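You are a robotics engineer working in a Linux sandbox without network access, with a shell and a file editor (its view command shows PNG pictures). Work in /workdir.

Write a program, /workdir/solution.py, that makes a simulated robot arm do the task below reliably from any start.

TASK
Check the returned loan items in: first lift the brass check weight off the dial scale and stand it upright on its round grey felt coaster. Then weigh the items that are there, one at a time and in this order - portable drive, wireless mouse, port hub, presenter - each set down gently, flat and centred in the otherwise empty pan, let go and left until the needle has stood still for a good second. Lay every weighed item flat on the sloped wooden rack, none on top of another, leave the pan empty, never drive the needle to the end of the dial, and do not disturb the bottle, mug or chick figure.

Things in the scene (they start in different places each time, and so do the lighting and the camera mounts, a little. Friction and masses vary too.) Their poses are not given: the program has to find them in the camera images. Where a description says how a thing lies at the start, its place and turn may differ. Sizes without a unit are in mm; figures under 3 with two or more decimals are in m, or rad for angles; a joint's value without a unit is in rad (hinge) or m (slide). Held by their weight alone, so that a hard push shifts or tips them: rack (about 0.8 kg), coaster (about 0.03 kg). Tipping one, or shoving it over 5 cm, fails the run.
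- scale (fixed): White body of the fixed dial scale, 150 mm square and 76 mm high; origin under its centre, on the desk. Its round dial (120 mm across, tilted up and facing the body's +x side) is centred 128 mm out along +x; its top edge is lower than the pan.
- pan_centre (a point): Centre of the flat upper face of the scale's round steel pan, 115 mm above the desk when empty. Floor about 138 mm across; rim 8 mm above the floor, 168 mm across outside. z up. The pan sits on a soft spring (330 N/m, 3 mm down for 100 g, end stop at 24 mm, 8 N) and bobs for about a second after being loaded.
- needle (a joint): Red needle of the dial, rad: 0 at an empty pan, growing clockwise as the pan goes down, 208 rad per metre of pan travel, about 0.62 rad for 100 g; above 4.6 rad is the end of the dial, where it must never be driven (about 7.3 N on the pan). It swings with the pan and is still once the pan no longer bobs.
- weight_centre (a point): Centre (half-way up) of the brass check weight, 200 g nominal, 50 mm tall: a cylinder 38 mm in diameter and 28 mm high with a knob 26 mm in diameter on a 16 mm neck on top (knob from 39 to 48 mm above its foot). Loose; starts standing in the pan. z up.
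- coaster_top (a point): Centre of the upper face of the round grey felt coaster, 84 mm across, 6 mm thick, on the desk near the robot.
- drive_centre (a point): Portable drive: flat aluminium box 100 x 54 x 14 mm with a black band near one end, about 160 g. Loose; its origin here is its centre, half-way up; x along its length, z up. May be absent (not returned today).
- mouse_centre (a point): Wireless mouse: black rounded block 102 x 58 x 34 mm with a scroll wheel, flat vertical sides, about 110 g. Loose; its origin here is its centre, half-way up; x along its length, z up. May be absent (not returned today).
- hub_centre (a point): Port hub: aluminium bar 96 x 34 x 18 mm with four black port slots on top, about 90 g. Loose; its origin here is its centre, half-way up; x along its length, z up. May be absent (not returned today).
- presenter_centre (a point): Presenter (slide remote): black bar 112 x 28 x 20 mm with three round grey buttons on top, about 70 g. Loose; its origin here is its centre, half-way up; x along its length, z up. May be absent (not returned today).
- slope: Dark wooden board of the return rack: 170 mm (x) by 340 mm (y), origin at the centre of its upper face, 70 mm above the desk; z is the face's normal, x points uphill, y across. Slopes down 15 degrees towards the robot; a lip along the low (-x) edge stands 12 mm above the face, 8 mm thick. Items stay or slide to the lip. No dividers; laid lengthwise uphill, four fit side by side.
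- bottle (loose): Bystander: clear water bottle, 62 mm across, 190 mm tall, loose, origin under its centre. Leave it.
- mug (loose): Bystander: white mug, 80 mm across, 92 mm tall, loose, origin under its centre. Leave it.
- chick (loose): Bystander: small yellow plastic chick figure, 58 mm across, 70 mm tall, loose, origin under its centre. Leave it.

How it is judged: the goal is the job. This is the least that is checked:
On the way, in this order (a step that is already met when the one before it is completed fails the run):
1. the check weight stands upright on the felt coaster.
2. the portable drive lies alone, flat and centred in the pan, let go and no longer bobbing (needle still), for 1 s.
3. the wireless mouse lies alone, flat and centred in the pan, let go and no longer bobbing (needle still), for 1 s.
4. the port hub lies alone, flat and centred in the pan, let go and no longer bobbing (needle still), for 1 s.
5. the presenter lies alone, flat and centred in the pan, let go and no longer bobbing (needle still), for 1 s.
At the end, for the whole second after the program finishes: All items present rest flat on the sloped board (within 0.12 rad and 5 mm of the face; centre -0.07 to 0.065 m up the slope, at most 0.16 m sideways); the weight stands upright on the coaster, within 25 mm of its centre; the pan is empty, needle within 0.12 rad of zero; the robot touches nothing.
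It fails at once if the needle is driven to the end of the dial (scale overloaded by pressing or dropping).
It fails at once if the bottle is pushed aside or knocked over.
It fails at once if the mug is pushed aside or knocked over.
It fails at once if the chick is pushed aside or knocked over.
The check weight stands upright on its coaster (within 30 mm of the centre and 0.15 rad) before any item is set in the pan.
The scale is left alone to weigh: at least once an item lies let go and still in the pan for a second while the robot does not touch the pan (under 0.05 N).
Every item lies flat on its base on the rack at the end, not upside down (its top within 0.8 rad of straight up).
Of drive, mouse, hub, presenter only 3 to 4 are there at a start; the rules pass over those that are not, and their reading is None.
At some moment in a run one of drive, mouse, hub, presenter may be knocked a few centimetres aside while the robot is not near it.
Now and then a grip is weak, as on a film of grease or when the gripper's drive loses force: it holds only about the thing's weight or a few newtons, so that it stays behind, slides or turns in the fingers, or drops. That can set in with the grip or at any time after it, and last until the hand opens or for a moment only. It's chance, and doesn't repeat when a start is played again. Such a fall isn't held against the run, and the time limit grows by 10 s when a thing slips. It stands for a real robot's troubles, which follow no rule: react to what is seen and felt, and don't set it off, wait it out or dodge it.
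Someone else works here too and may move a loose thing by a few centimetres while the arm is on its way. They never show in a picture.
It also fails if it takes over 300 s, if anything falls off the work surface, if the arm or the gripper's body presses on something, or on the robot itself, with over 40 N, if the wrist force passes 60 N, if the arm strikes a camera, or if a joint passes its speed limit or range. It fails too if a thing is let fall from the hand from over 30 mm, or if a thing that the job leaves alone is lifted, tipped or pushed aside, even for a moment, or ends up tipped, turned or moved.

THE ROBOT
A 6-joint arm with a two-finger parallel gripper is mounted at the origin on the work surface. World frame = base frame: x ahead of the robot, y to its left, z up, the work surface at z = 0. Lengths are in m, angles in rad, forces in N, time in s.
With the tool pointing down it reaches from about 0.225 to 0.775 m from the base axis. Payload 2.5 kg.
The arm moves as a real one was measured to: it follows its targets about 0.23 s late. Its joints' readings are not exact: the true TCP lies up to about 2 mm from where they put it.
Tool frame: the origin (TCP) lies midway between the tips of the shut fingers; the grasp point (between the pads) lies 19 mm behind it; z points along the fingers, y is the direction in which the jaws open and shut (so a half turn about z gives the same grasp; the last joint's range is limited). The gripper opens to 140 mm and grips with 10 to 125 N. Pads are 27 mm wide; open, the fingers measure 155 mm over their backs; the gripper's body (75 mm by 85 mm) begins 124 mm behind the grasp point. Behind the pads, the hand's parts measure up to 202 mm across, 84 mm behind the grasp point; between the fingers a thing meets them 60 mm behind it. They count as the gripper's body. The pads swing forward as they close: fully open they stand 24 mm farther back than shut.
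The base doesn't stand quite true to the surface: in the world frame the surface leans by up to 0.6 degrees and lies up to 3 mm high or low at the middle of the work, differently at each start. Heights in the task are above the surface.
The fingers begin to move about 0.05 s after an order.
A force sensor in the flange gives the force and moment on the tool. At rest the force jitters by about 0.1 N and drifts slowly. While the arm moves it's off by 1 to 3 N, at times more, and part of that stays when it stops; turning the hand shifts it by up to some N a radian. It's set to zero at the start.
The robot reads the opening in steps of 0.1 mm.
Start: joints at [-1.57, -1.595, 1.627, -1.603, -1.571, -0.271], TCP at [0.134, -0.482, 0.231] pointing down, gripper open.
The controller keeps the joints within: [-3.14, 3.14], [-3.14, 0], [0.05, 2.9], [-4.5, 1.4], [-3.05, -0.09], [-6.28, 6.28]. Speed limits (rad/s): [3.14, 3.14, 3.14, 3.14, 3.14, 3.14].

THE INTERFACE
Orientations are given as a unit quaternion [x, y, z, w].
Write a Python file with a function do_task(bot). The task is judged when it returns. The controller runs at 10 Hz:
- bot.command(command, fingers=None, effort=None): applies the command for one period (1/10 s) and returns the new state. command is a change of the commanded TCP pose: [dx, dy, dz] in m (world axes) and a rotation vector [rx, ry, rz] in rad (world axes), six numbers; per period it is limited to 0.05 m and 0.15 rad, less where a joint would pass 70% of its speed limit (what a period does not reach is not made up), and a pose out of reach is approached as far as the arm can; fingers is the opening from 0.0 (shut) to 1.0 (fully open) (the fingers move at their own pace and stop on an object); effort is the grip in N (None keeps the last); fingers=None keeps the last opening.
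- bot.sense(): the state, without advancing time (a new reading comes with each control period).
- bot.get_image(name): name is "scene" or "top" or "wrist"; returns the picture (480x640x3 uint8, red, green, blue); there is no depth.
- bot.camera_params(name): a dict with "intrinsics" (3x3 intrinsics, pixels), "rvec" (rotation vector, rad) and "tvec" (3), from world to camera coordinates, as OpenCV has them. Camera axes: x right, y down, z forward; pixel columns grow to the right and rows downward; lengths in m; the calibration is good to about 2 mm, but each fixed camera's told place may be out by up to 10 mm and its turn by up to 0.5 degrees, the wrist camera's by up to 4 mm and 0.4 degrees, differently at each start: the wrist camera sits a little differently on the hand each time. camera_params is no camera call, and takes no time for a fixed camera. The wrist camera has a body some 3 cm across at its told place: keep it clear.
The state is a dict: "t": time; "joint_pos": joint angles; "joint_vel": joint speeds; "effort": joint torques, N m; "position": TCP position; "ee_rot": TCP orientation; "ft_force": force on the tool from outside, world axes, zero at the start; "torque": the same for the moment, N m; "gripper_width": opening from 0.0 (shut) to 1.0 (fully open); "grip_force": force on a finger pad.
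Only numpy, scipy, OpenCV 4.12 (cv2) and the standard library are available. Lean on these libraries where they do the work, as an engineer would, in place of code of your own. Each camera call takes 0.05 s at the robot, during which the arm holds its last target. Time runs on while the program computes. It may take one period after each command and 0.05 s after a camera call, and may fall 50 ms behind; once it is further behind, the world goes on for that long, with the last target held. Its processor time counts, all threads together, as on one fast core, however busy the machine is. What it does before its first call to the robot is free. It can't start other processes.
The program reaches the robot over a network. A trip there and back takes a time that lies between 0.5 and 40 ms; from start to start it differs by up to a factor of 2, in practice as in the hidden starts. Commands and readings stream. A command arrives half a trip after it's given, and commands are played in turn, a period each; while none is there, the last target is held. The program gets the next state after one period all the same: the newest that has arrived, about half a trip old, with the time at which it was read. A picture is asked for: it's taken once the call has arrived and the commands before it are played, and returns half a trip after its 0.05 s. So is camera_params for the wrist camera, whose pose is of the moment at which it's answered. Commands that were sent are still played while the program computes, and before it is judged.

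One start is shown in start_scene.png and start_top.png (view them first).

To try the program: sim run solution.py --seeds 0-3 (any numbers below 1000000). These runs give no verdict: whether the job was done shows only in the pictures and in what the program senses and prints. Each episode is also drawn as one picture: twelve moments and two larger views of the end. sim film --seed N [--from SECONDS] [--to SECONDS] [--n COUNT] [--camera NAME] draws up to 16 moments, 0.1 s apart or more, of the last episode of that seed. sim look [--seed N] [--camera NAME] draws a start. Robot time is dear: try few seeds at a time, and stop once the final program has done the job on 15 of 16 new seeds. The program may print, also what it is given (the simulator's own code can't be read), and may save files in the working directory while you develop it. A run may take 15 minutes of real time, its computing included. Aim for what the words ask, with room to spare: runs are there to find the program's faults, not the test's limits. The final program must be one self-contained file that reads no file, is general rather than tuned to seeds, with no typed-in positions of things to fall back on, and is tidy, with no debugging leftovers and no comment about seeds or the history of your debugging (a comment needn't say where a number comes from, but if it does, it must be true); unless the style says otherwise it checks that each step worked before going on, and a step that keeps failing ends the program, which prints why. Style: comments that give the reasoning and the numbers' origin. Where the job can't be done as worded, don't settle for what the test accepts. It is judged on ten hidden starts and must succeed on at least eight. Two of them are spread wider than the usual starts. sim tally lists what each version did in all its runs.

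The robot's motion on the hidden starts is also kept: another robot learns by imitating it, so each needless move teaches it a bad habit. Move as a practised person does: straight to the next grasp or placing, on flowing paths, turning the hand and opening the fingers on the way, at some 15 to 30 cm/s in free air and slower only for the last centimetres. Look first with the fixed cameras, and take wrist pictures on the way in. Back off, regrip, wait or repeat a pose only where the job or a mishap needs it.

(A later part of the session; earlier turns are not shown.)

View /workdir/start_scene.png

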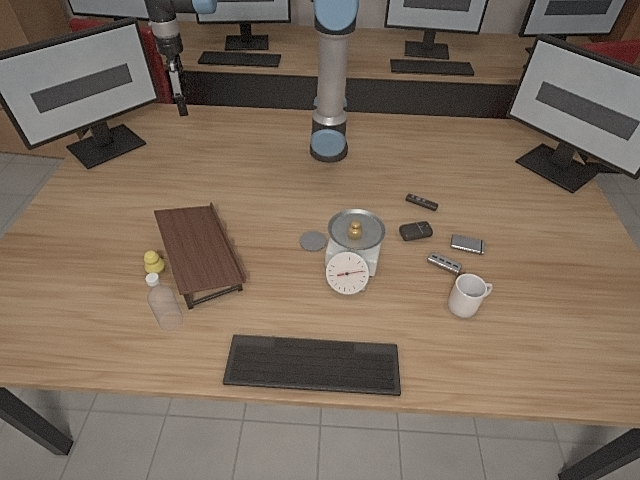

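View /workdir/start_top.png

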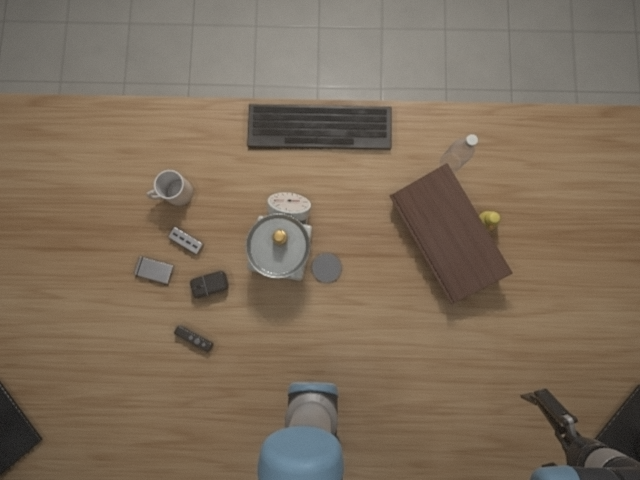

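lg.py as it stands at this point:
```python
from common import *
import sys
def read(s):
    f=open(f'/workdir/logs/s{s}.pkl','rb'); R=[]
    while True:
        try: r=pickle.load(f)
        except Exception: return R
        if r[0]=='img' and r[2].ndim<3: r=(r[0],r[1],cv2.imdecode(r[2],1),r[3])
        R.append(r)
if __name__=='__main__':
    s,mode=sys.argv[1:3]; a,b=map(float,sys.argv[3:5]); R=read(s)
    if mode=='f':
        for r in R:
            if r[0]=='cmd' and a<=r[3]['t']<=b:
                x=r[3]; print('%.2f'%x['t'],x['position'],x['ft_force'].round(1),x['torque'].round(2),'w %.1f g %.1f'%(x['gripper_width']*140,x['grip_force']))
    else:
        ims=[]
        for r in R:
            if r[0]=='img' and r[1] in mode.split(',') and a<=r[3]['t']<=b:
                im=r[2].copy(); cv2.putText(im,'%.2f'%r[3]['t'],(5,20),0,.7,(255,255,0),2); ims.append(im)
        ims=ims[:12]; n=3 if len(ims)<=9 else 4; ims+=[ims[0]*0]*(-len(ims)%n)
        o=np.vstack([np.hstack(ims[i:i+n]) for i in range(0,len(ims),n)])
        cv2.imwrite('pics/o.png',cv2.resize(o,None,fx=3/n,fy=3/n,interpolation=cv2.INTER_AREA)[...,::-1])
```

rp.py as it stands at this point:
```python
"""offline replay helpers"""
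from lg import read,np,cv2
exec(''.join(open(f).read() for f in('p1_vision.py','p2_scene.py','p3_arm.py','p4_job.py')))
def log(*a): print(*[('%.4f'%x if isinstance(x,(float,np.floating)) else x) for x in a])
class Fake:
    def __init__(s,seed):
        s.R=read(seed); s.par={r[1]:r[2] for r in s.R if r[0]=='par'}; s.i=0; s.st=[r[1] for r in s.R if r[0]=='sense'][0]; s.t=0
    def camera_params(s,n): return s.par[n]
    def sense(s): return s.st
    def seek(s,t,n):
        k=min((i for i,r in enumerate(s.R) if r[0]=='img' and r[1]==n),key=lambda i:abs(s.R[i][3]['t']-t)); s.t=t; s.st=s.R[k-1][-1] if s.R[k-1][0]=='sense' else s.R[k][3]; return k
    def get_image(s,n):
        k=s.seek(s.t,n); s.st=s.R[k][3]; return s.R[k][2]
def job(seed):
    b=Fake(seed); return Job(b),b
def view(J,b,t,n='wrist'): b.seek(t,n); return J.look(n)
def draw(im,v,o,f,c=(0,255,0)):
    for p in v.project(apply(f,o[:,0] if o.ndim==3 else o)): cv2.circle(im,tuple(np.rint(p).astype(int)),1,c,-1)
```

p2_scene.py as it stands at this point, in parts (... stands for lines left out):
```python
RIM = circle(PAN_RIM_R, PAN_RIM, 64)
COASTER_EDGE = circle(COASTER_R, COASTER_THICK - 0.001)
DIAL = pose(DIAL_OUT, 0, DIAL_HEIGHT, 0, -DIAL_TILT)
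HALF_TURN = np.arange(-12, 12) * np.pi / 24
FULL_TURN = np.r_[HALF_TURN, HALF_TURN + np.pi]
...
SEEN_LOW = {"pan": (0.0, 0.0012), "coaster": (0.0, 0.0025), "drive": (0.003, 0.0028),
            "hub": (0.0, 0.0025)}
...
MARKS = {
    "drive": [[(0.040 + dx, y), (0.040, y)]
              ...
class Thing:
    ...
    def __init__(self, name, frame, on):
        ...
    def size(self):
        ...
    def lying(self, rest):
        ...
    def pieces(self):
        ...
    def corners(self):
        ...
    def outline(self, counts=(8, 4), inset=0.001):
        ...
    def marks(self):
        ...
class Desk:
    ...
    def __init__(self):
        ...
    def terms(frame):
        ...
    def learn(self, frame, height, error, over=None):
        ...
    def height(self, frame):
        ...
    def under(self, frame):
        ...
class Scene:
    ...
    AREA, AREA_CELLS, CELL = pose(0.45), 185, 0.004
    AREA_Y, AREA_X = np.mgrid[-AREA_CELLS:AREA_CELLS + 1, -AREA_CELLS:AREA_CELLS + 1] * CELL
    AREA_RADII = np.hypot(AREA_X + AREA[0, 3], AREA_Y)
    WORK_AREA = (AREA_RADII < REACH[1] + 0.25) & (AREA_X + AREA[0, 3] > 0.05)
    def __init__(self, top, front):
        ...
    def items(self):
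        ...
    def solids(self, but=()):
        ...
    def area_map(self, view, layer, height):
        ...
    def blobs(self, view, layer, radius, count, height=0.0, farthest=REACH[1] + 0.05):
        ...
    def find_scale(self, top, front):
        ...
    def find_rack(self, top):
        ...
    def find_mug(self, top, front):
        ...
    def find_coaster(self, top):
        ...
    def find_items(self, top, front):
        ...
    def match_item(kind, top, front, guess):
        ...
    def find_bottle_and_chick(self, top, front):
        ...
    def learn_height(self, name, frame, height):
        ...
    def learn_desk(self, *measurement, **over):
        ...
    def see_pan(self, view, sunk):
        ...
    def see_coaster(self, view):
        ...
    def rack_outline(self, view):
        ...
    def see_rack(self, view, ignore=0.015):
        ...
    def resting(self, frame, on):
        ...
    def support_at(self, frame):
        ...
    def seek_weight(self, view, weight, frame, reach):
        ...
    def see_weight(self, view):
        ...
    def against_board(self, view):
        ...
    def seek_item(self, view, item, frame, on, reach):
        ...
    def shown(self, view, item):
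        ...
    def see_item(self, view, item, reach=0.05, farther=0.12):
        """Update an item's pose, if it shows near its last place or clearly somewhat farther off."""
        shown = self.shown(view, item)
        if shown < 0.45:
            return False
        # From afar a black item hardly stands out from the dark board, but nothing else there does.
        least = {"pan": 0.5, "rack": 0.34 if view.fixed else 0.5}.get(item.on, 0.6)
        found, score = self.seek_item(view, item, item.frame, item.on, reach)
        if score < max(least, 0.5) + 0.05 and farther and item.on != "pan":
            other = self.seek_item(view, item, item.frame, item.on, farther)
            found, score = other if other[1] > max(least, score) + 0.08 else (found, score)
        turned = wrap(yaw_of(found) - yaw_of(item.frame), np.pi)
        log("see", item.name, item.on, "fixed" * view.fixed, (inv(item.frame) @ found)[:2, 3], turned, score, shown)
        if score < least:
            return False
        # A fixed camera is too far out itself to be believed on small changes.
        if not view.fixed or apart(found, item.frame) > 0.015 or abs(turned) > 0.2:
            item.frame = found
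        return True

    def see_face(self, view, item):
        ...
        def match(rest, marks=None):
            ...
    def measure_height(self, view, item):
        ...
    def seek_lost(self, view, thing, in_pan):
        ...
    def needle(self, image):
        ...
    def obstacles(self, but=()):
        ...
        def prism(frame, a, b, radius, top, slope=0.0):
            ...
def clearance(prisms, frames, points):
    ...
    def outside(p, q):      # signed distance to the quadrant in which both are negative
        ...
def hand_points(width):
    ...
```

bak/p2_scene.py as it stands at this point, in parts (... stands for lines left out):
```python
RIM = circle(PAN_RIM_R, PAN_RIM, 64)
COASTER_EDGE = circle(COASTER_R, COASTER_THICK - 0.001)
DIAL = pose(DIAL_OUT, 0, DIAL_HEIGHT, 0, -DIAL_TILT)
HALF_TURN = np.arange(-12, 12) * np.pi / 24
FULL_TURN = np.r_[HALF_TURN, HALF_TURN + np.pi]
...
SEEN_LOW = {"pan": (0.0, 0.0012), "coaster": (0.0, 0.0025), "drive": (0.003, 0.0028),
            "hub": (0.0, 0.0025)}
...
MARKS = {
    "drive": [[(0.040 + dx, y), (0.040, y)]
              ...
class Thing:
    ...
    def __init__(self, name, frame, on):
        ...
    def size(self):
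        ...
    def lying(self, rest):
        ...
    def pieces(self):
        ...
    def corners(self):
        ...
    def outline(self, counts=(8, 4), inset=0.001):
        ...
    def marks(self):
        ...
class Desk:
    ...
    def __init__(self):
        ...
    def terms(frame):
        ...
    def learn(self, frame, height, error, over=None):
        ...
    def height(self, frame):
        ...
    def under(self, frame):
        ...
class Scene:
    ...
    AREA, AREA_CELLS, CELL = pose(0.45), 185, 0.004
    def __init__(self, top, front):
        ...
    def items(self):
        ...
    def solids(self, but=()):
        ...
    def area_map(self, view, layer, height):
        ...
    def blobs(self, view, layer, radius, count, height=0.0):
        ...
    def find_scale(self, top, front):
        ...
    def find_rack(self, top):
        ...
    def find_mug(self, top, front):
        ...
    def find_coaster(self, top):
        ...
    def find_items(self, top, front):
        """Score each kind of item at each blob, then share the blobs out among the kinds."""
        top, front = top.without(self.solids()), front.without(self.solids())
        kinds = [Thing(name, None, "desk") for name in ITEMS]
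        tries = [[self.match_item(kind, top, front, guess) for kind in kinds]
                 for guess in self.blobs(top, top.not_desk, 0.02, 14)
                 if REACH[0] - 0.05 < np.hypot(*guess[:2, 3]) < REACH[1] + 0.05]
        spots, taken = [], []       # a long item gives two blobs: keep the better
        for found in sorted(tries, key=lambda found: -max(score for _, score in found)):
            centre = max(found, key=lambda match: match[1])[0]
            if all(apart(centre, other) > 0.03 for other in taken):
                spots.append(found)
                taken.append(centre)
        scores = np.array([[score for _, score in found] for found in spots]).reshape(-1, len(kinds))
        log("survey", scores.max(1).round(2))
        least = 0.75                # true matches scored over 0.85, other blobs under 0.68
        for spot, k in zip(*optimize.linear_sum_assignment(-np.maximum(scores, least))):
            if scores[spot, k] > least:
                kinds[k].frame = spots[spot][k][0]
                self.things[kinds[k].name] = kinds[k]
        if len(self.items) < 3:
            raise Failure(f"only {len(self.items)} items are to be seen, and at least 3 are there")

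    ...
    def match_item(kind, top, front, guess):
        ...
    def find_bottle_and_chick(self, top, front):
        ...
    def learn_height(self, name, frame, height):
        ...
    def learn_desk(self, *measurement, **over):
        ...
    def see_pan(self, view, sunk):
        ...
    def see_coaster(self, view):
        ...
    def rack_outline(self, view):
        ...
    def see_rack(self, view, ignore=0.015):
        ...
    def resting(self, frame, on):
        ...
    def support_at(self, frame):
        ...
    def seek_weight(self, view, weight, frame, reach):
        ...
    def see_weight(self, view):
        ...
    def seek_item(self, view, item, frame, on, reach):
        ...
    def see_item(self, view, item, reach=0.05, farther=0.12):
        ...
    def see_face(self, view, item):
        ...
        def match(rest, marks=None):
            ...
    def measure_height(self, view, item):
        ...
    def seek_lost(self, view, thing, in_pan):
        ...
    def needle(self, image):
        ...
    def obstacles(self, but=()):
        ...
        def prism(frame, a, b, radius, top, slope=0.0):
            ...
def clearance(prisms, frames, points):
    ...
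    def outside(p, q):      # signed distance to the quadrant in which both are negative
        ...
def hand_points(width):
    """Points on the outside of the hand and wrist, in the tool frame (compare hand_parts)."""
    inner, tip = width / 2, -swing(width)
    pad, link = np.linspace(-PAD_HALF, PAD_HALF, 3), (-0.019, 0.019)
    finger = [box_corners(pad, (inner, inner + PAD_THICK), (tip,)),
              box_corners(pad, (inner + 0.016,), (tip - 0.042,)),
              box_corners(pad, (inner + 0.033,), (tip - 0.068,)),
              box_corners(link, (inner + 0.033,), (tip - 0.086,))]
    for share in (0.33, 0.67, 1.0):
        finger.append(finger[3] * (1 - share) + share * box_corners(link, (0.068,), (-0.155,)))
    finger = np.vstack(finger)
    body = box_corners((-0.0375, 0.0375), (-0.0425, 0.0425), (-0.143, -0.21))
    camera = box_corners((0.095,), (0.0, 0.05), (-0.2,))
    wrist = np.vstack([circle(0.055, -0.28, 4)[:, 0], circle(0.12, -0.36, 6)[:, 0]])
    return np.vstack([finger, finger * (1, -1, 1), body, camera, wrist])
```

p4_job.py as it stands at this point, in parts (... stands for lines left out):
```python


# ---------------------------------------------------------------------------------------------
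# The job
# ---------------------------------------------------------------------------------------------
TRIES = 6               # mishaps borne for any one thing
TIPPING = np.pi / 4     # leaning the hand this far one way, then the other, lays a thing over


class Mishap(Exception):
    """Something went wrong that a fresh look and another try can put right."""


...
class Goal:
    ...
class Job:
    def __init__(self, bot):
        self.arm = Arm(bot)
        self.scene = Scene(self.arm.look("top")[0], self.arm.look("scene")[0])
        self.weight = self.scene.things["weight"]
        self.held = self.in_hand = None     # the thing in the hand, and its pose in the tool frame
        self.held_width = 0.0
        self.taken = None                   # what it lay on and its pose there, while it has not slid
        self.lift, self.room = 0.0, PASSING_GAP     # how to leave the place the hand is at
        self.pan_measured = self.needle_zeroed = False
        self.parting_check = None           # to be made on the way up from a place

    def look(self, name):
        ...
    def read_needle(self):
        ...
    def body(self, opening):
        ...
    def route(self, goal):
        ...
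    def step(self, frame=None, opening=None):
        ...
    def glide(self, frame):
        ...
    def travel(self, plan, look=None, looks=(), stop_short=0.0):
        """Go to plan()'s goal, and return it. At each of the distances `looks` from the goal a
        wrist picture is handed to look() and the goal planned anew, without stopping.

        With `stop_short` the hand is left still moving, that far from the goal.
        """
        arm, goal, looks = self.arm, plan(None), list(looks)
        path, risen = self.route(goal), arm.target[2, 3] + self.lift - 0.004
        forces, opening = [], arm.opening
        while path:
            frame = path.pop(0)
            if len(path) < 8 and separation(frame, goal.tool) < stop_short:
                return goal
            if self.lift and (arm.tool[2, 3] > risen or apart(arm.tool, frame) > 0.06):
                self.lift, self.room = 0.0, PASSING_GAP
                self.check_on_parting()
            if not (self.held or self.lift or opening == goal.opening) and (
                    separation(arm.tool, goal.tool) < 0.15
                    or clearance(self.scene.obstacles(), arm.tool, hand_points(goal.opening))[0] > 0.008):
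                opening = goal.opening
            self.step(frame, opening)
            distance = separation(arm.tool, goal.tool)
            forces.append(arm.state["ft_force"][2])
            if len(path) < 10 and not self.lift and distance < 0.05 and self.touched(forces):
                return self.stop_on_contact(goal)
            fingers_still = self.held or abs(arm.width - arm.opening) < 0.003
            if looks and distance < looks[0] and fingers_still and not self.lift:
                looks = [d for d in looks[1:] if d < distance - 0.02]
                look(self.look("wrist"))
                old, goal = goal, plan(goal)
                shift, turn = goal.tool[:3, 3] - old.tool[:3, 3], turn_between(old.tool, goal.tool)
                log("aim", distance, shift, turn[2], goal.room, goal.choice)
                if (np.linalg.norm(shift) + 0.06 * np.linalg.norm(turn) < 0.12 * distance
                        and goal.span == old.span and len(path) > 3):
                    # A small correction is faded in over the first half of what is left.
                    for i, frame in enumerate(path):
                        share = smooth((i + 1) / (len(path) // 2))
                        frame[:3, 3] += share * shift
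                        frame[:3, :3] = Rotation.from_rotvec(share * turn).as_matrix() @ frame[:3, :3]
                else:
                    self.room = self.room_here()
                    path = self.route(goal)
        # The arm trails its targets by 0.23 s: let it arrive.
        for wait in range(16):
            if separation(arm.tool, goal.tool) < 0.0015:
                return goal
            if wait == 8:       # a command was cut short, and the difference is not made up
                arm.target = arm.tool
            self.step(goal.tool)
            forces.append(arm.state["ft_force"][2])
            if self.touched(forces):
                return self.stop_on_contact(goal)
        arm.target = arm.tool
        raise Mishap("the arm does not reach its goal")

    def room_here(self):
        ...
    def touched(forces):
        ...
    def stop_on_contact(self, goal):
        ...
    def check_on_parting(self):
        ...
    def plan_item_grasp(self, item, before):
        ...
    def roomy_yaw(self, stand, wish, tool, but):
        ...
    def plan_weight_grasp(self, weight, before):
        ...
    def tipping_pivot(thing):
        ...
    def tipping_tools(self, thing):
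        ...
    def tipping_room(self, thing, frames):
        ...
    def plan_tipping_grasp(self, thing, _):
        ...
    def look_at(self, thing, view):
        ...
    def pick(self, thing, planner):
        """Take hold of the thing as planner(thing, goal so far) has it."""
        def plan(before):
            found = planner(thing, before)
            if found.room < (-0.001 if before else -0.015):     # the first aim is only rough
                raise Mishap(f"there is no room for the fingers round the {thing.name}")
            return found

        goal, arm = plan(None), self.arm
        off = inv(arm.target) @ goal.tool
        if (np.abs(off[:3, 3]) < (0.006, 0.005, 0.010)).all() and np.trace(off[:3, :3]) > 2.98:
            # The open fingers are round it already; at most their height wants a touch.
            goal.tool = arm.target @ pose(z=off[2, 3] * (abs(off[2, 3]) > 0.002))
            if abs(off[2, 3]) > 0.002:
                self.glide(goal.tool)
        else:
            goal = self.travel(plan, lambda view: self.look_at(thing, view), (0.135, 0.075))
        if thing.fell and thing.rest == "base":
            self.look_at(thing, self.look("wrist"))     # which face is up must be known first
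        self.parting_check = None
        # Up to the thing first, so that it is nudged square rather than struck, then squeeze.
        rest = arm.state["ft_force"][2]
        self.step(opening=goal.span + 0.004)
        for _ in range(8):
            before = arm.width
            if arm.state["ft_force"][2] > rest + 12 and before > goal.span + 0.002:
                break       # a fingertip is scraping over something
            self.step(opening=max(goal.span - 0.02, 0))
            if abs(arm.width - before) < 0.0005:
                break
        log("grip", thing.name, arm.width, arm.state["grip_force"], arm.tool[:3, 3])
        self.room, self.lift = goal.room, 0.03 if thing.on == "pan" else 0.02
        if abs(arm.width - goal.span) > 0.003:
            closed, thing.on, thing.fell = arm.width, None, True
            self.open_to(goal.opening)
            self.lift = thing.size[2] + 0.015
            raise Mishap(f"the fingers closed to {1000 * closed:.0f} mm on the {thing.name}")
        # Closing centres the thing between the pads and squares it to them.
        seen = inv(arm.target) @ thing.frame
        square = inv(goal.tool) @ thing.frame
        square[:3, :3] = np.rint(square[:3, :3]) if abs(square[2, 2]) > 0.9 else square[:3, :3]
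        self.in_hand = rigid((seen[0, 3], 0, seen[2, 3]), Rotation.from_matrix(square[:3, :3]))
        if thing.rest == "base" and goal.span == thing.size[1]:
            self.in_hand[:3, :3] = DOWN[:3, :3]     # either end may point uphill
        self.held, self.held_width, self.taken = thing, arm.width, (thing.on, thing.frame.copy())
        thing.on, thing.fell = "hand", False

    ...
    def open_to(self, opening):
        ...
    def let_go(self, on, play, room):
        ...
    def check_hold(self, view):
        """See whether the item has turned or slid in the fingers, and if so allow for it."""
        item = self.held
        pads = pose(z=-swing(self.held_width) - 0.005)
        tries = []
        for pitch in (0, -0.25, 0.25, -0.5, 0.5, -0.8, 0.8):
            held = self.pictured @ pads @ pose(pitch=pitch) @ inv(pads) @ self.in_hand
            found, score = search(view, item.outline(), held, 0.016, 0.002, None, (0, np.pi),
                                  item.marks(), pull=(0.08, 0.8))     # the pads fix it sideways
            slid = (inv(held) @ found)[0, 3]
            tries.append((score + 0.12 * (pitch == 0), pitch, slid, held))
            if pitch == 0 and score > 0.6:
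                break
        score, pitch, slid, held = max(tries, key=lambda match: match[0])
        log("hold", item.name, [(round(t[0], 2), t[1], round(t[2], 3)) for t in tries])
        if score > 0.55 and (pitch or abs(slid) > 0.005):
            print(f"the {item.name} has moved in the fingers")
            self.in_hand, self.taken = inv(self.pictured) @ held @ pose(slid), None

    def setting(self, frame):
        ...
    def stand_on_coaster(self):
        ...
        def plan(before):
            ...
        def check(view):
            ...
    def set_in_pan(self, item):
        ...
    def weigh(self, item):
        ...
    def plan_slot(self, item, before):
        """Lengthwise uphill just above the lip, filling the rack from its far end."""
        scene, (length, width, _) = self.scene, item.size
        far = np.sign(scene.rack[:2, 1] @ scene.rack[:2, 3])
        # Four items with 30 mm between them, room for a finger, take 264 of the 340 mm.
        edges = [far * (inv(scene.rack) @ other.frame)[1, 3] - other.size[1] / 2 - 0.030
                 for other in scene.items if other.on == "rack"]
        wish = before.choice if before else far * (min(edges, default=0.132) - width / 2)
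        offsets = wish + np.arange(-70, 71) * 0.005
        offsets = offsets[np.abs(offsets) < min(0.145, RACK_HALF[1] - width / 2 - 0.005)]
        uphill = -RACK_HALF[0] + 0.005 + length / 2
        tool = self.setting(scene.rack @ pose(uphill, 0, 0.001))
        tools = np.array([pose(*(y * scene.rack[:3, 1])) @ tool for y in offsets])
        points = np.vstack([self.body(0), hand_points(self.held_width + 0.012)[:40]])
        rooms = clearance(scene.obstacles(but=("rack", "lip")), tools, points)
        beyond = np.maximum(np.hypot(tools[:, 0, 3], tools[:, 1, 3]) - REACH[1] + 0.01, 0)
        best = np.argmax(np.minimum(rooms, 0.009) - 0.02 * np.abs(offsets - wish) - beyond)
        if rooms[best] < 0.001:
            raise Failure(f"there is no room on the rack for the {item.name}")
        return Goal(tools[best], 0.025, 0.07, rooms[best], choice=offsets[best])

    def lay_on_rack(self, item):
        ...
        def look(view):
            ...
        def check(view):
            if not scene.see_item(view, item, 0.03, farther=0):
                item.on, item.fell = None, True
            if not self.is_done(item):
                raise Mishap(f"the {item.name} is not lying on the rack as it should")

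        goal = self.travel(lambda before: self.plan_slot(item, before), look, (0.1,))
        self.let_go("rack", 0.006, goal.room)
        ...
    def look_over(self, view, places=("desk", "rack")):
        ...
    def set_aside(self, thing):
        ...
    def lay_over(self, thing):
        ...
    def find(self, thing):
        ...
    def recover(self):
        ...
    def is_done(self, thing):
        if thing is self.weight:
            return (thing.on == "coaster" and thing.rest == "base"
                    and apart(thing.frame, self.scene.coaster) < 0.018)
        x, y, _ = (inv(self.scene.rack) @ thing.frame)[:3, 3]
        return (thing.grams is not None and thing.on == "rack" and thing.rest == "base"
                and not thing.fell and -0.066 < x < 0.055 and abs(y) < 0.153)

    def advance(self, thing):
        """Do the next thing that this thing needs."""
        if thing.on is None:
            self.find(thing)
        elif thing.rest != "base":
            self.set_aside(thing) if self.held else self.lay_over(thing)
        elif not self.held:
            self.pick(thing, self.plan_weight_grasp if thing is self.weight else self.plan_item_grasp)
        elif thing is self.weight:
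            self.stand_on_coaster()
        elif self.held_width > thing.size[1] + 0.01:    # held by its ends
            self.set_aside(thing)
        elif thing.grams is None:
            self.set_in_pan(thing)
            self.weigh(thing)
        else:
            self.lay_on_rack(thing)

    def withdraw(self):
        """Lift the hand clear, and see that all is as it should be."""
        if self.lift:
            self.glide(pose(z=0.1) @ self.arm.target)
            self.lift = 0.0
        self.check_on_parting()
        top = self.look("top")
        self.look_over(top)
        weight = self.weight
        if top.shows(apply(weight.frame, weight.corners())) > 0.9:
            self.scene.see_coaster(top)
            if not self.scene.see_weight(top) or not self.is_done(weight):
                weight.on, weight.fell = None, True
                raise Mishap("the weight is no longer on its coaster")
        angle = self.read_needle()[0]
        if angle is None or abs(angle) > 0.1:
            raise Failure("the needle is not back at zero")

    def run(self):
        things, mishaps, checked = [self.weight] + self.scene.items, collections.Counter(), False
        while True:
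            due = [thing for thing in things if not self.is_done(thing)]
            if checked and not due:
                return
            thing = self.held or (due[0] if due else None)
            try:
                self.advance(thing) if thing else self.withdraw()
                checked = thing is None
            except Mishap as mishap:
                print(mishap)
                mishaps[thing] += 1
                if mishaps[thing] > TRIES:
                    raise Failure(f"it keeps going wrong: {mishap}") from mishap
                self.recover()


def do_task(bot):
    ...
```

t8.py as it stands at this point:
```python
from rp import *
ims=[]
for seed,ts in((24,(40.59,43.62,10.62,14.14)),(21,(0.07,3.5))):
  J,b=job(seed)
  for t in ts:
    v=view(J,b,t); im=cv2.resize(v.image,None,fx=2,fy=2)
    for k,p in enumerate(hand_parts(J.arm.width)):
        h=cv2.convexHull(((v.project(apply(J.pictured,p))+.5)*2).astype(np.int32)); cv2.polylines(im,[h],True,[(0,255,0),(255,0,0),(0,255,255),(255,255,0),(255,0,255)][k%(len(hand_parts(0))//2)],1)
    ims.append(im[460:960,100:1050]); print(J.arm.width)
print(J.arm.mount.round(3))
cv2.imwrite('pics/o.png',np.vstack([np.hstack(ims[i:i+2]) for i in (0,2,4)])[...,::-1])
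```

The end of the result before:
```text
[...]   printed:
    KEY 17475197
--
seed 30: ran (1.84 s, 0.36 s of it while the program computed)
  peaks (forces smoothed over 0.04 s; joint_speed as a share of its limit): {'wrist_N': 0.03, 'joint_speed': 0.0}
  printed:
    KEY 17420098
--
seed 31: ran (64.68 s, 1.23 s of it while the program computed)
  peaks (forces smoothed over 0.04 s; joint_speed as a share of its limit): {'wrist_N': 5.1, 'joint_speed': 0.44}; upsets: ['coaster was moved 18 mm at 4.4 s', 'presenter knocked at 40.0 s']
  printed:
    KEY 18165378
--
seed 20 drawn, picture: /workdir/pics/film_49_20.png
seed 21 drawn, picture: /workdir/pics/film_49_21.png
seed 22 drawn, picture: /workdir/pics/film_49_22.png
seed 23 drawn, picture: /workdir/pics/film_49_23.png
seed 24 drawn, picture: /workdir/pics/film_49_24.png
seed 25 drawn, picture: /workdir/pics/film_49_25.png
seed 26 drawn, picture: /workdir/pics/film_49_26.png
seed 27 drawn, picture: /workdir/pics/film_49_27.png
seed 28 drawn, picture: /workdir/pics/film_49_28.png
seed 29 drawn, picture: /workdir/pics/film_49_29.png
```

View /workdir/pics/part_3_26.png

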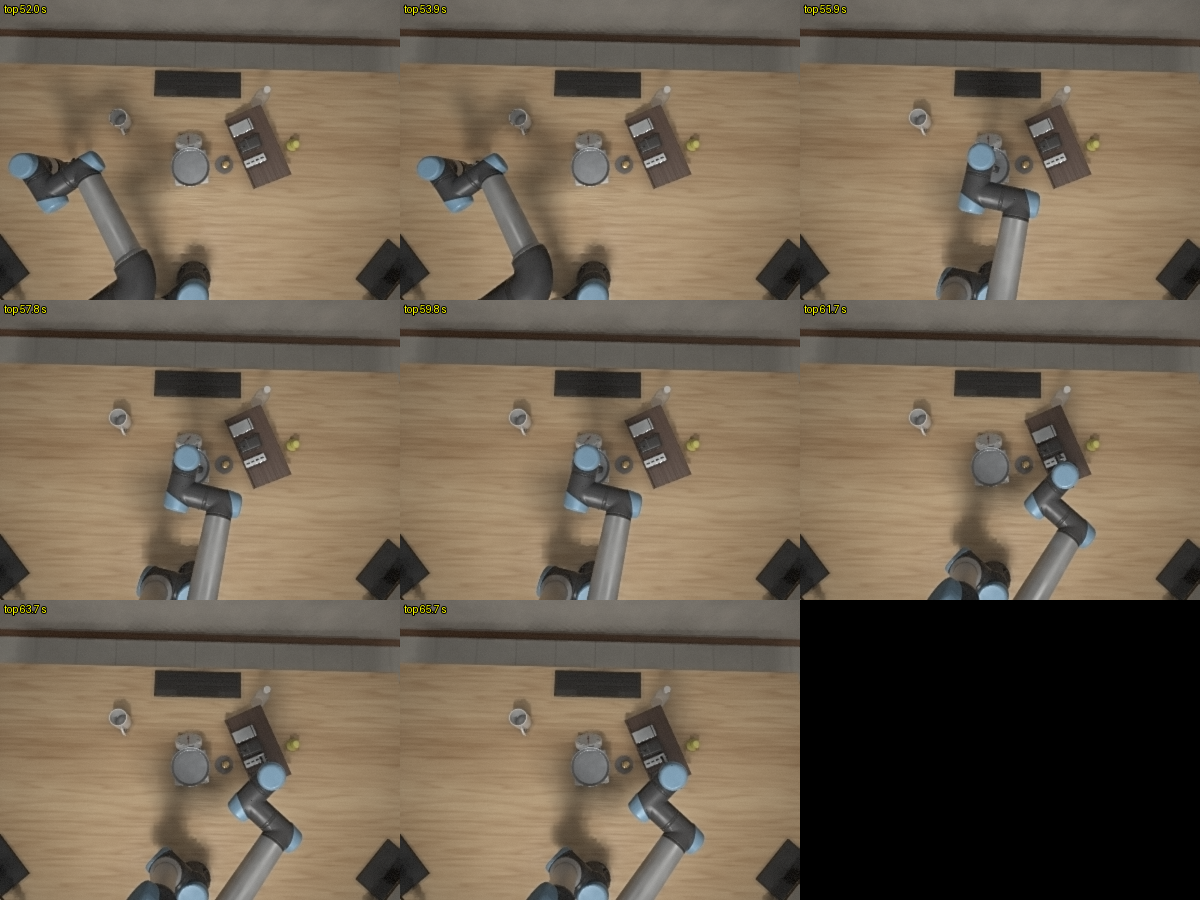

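```bash
cd /workdir && python3 - <<'E'
def edit(f,pairs):
    s=open(f).read()
    for a,b in pairs:
        assert s.count(a)==1,(f,a,s.count(a)); s=s.replace(a,b)
    open(f,'w').write(s)
edit('p2_scene.py',[('''"rack": 0.34 if view.fixed else 0.5}''','''"rack": 0.34 if view.fixed else 0.43}'''),
('''    wrist = np.vstack([circle(0.055, -0.28, 4)[:, 0], circle(0.12, -0.36, 6)[:, 0]])
    return np.vstack([finger, finger * (1, -1, 1), body, camera, wrist])''','''    wrist = np.vstack([circle(0.055, -0.28, 4)[:, 0], circle(0.12, -0.36, 6)[:, 0]])
    return np.vstack([finger, finger * (1, -1, 1), body, camera, wrist])'''),
('''        least = 0.75                # true matches scored over 0.85, other blobs under 0.68''','''        least = 0.75                # in trials items scored over 0.85, other blobs under 0.68''')])
edit('p4_job.py',[
('''        self.parting_check = None           # to be made on the way up from a place
''','''        self.parting_check = None           # to be made on the way up from a place
        self.pictured = self.arm.tool       # the hand's pose in the latest picture
'''),
('''(np.abs(off[:3, 3]) < (0.006, 0.005, 0.010)).all()''','''(np.abs(off[:3, 3]) < (0.028, 0.005, 0.010)).all()'''),
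('''            tries.append((score + 0.12 * (pitch == 0), pitch, slid, held))
            if pitch == 0 and score > 0.6:
                break
''','''            # Held at its middle it hardly ever turns, and a wrong turn can score up to 0.65.
            tries.append((score - 0.2 * (pitch != 0), pitch, slid, held))
            if pitch == 0 and score > 0.55:
                break
'''),
('''        if score > 0.55 and (pitch or abs(slid) > 0.005):''','''        if score > 0.5 and (pitch or abs(slid) > 0.005):'''),
('''        # Four items with 30 mm between them, room for a finger, take 264 of the 340 mm.
        edges = [far * (inv(scene.rack) @ other.frame)[1, 3] - other.size[1] / 2 - 0.030
                 for other in scene.items if other.on == "rack"]
        wish = before.choice if before else far * (min(edges, default=0.132) - width / 2)
''','''        # The row is centred, as far as can be from the ends over which a knock could send an item.
        row = sum(ITEMS[other.name][1] + SLOT_GAP for other in scene.items) - SLOT_GAP
        edges = [far * (inv(scene.rack) @ other.frame)[1, 3] - other.size[1] / 2 - SLOT_GAP
                 for other in scene.items if other.on == "rack"]
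        wish = before.choice if before else far * (min(edges, default=row / 2) - width / 2)
'''),
('''min(0.145, RACK_HALF[1] - width / 2 - 0.005)]
        uphill = -RACK_HALF[0] + 0.005 + length / 2
''','''min(0.14, RACK_HALF[1] - width / 2 - 0.005)]
        uphill = -RACK_HALF[0] + 0.011 + length / 2     # twice the doubt about where its end is
'''),
('''        points = np.vstack([self.body(0), hand_points(self.held_width + 0.012)[:40]])''','''        points = np.vstack([self.body(self.held_width), hand_points(self.held_width + 0.012)])'''),
('''TIPPING = np.pi''','''SLOT_GAP = 0.026        # between items on the rack: a pad, its 6 mm of play, and 12 mm to spare
TIPPING = np.pi'''),
('''            if not scene.see_item(view, item, 0.03, farther=0):
                item.on, item.fell = None, True
            if not self.is_done(item):
''','''            if not scene.see_item(view, item, 0.03, farther=0):
                item.on, item.fell = None, True
            elif apply(inv(scene.rack) @ item.frame, item.corners())[:, 0].min() < (
                    -RACK_HALF[0] - LIP_THICK):
                item.fell = True        # its end rides on the lip
            if not self.is_done(item):
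'''),
('''-0.066 < x < 0.055 and abs(y) < 0.153)''','''-0.055 < x < 0.05 and abs(y) < 0.148)'''),
('''        x, y, _ = (inv(self.scene.rack) @ thing.frame)[:3, 3]
''','''        # The task's bounds, drawn in by the 12 to 15 mm that the top camera may be out.
        x, y, _ = (inv(self.scene.rack) @ thing.frame)[:3, 3]
'''),
('''        elif thing.rest != "base":
            self.set_aside(thing) if self.held else self.lay_over(thing)
        elif not self.held:
''','''        elif not self.held and thing.rest != "base":
            self.lay_over(thing)
        elif not self.held:
'''),
('''        elif thing is self.weight:
            self.stand_on_coaster()
        elif self.held_width > thing.size[1] + 0.01:    # held by its ends
            self.set_aside(thing)
''','''        elif thing.rest != "base" or self.held_width > thing.size[1] + 0.01:    # held by its ends
            self.set_aside(thing)
        elif thing is self.weight:
            self.stand_on_coaster()
'''),
('''                self.advance(thing) if thing else self.withdraw()
''','''                if thing:
                    self.advance(thing)
                else:
                    self.withdraw()
'''),
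('''        self.check_on_parting()
        top = self.look("top")
        self.look_over(top)
        weight = self.weight
        if top.shows(apply(weight.frame, weight.corners())) > 0.9:
            self.scene.see_coaster(top)
            if not self.scene.see_weight(top) or not self.is_done(weight):
''','''        self.check_on_parting()
        scene, weight, wrist, top = self.scene, self.weight, self.look("wrist"), self.look("top")
        for item in scene.items:
            views = [view for view in (wrist, top) if scene.shown(view, item) > 0.8]
            if views and not any(scene.see_item(view, item) for view in views):
                item.on, item.fell = None, True
                raise Mishap(f"the {item.name} is no longer on the rack")
        if top.shows(apply(weight.frame, weight.corners())) > 0.9:
            scene.see_coaster(top)
            if not scene.see_weight(top) or not self.is_done(weight):
'''),
])
E
cat > sp.py <<'E'
from lg import *
import matplotlib; matplotlib.use('Agg'); import matplotlib.pyplot as P
f,A=P.subplots(len(sys.argv)-1,1,figsize=(19,3.2*(len(sys.argv)-1)),squeeze=False)
for a,s in zip(A[:,0],sys.argv[1:]):
    C=[r[3] for r in read(s) if r[0]=='cmd']; t=np.array([c['t'] for c in C]); p=np.array([c['position'] for c in C])
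    a.plot(t[1:],np.linalg.norm(np.diff(p,axis=0),axis=1)/np.maximum(np.diff(t),1e-3),'.-'); a.plot(t,p[:,2]); a.plot(t,[c['gripper_width']*.14 for c in C]); a.grid(); a.set_ylabel(s)
P.tight_layout(); P.savefig('pics/o.png')
E
python3 sp.py 21 27 23
```

View /workdir/pics/o.png

```text
Traceback (most recent call last):
  File "/workdir/sp.py", line 2, in <module>
    import matplotlib; matplotlib.use('Agg'); import matplotlib.pyplot as P
    ^^^^^^^^^^^^^^^^^
ModuleNotFoundError: No module named 'matplotlib'
```

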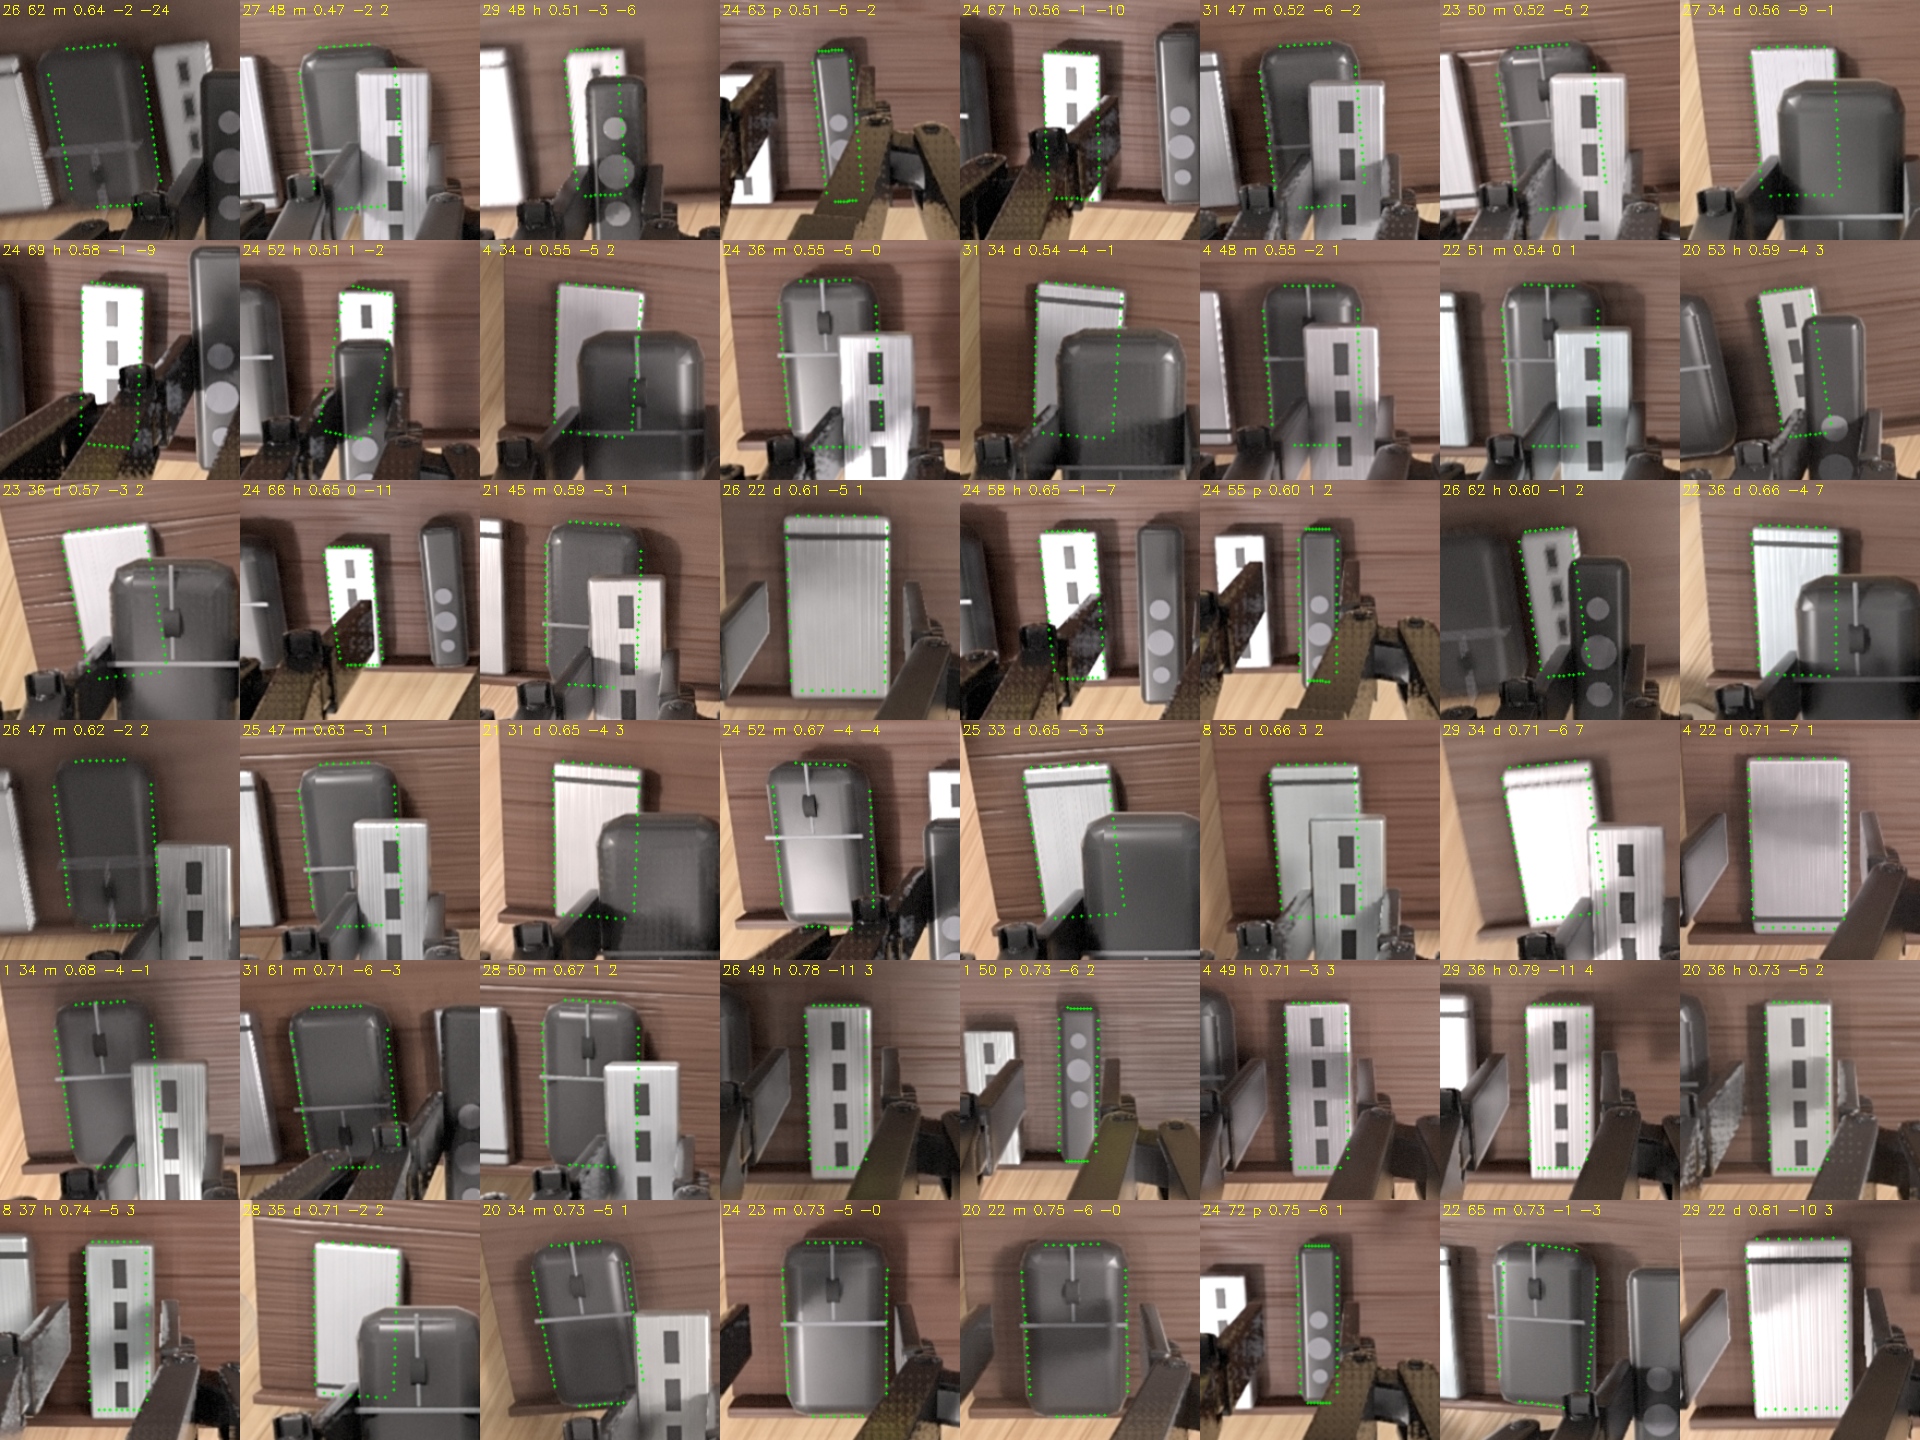

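```bash
cd /workdir && cat > sp.py <<'E'
from lg import *
ims=[]
for s in sys.argv[1:]:
    C=[r[3] for r in read(s) if r[0]=='cmd']; t=np.array([c['t'] for c in C]); p=np.array([c['position'] for c in C])
    im=np.full((340,1900,3),255,np.uint8); X=lambda t:t*1900/75; Y=lambda v:320-np.array(v)*800
    for k in range(0,75,5): cv2.line(im,(int(X(k)),0),(int(X(k)),340),(220,)*3); cv2.putText(im,str(k),(int(X(k)),335),0,.4,(0,0,0))
    for v in(0,.1,.2,.3): cv2.line(im,(0,int(Y(v))),(1900,int(Y(v))),(220,)*3)
    for x,y,c in((t[1:],np.linalg.norm(np.diff(p,axis=0),axis=1)/np.maximum(np.diff(t),1e-3),(200,0,0)),(t,p[:,2],(0,140,255)),(t,[c['gripper_width']*.14 for c in C],(0,160,0))):
        cv2.polylines(im,[np.c_[X(x),Y(y)].astype(np.int32)],False,c,1,cv2.LINE_AA)
    cv2.putText(im,s,(5,20),0,.7,(0,0,0),2); ims.append(im)
cv2.imwrite('pics/o.png',np.vstack(ims))
E
python3 sp.py 21 27 23 20
```

View /workdir/pics/o.png

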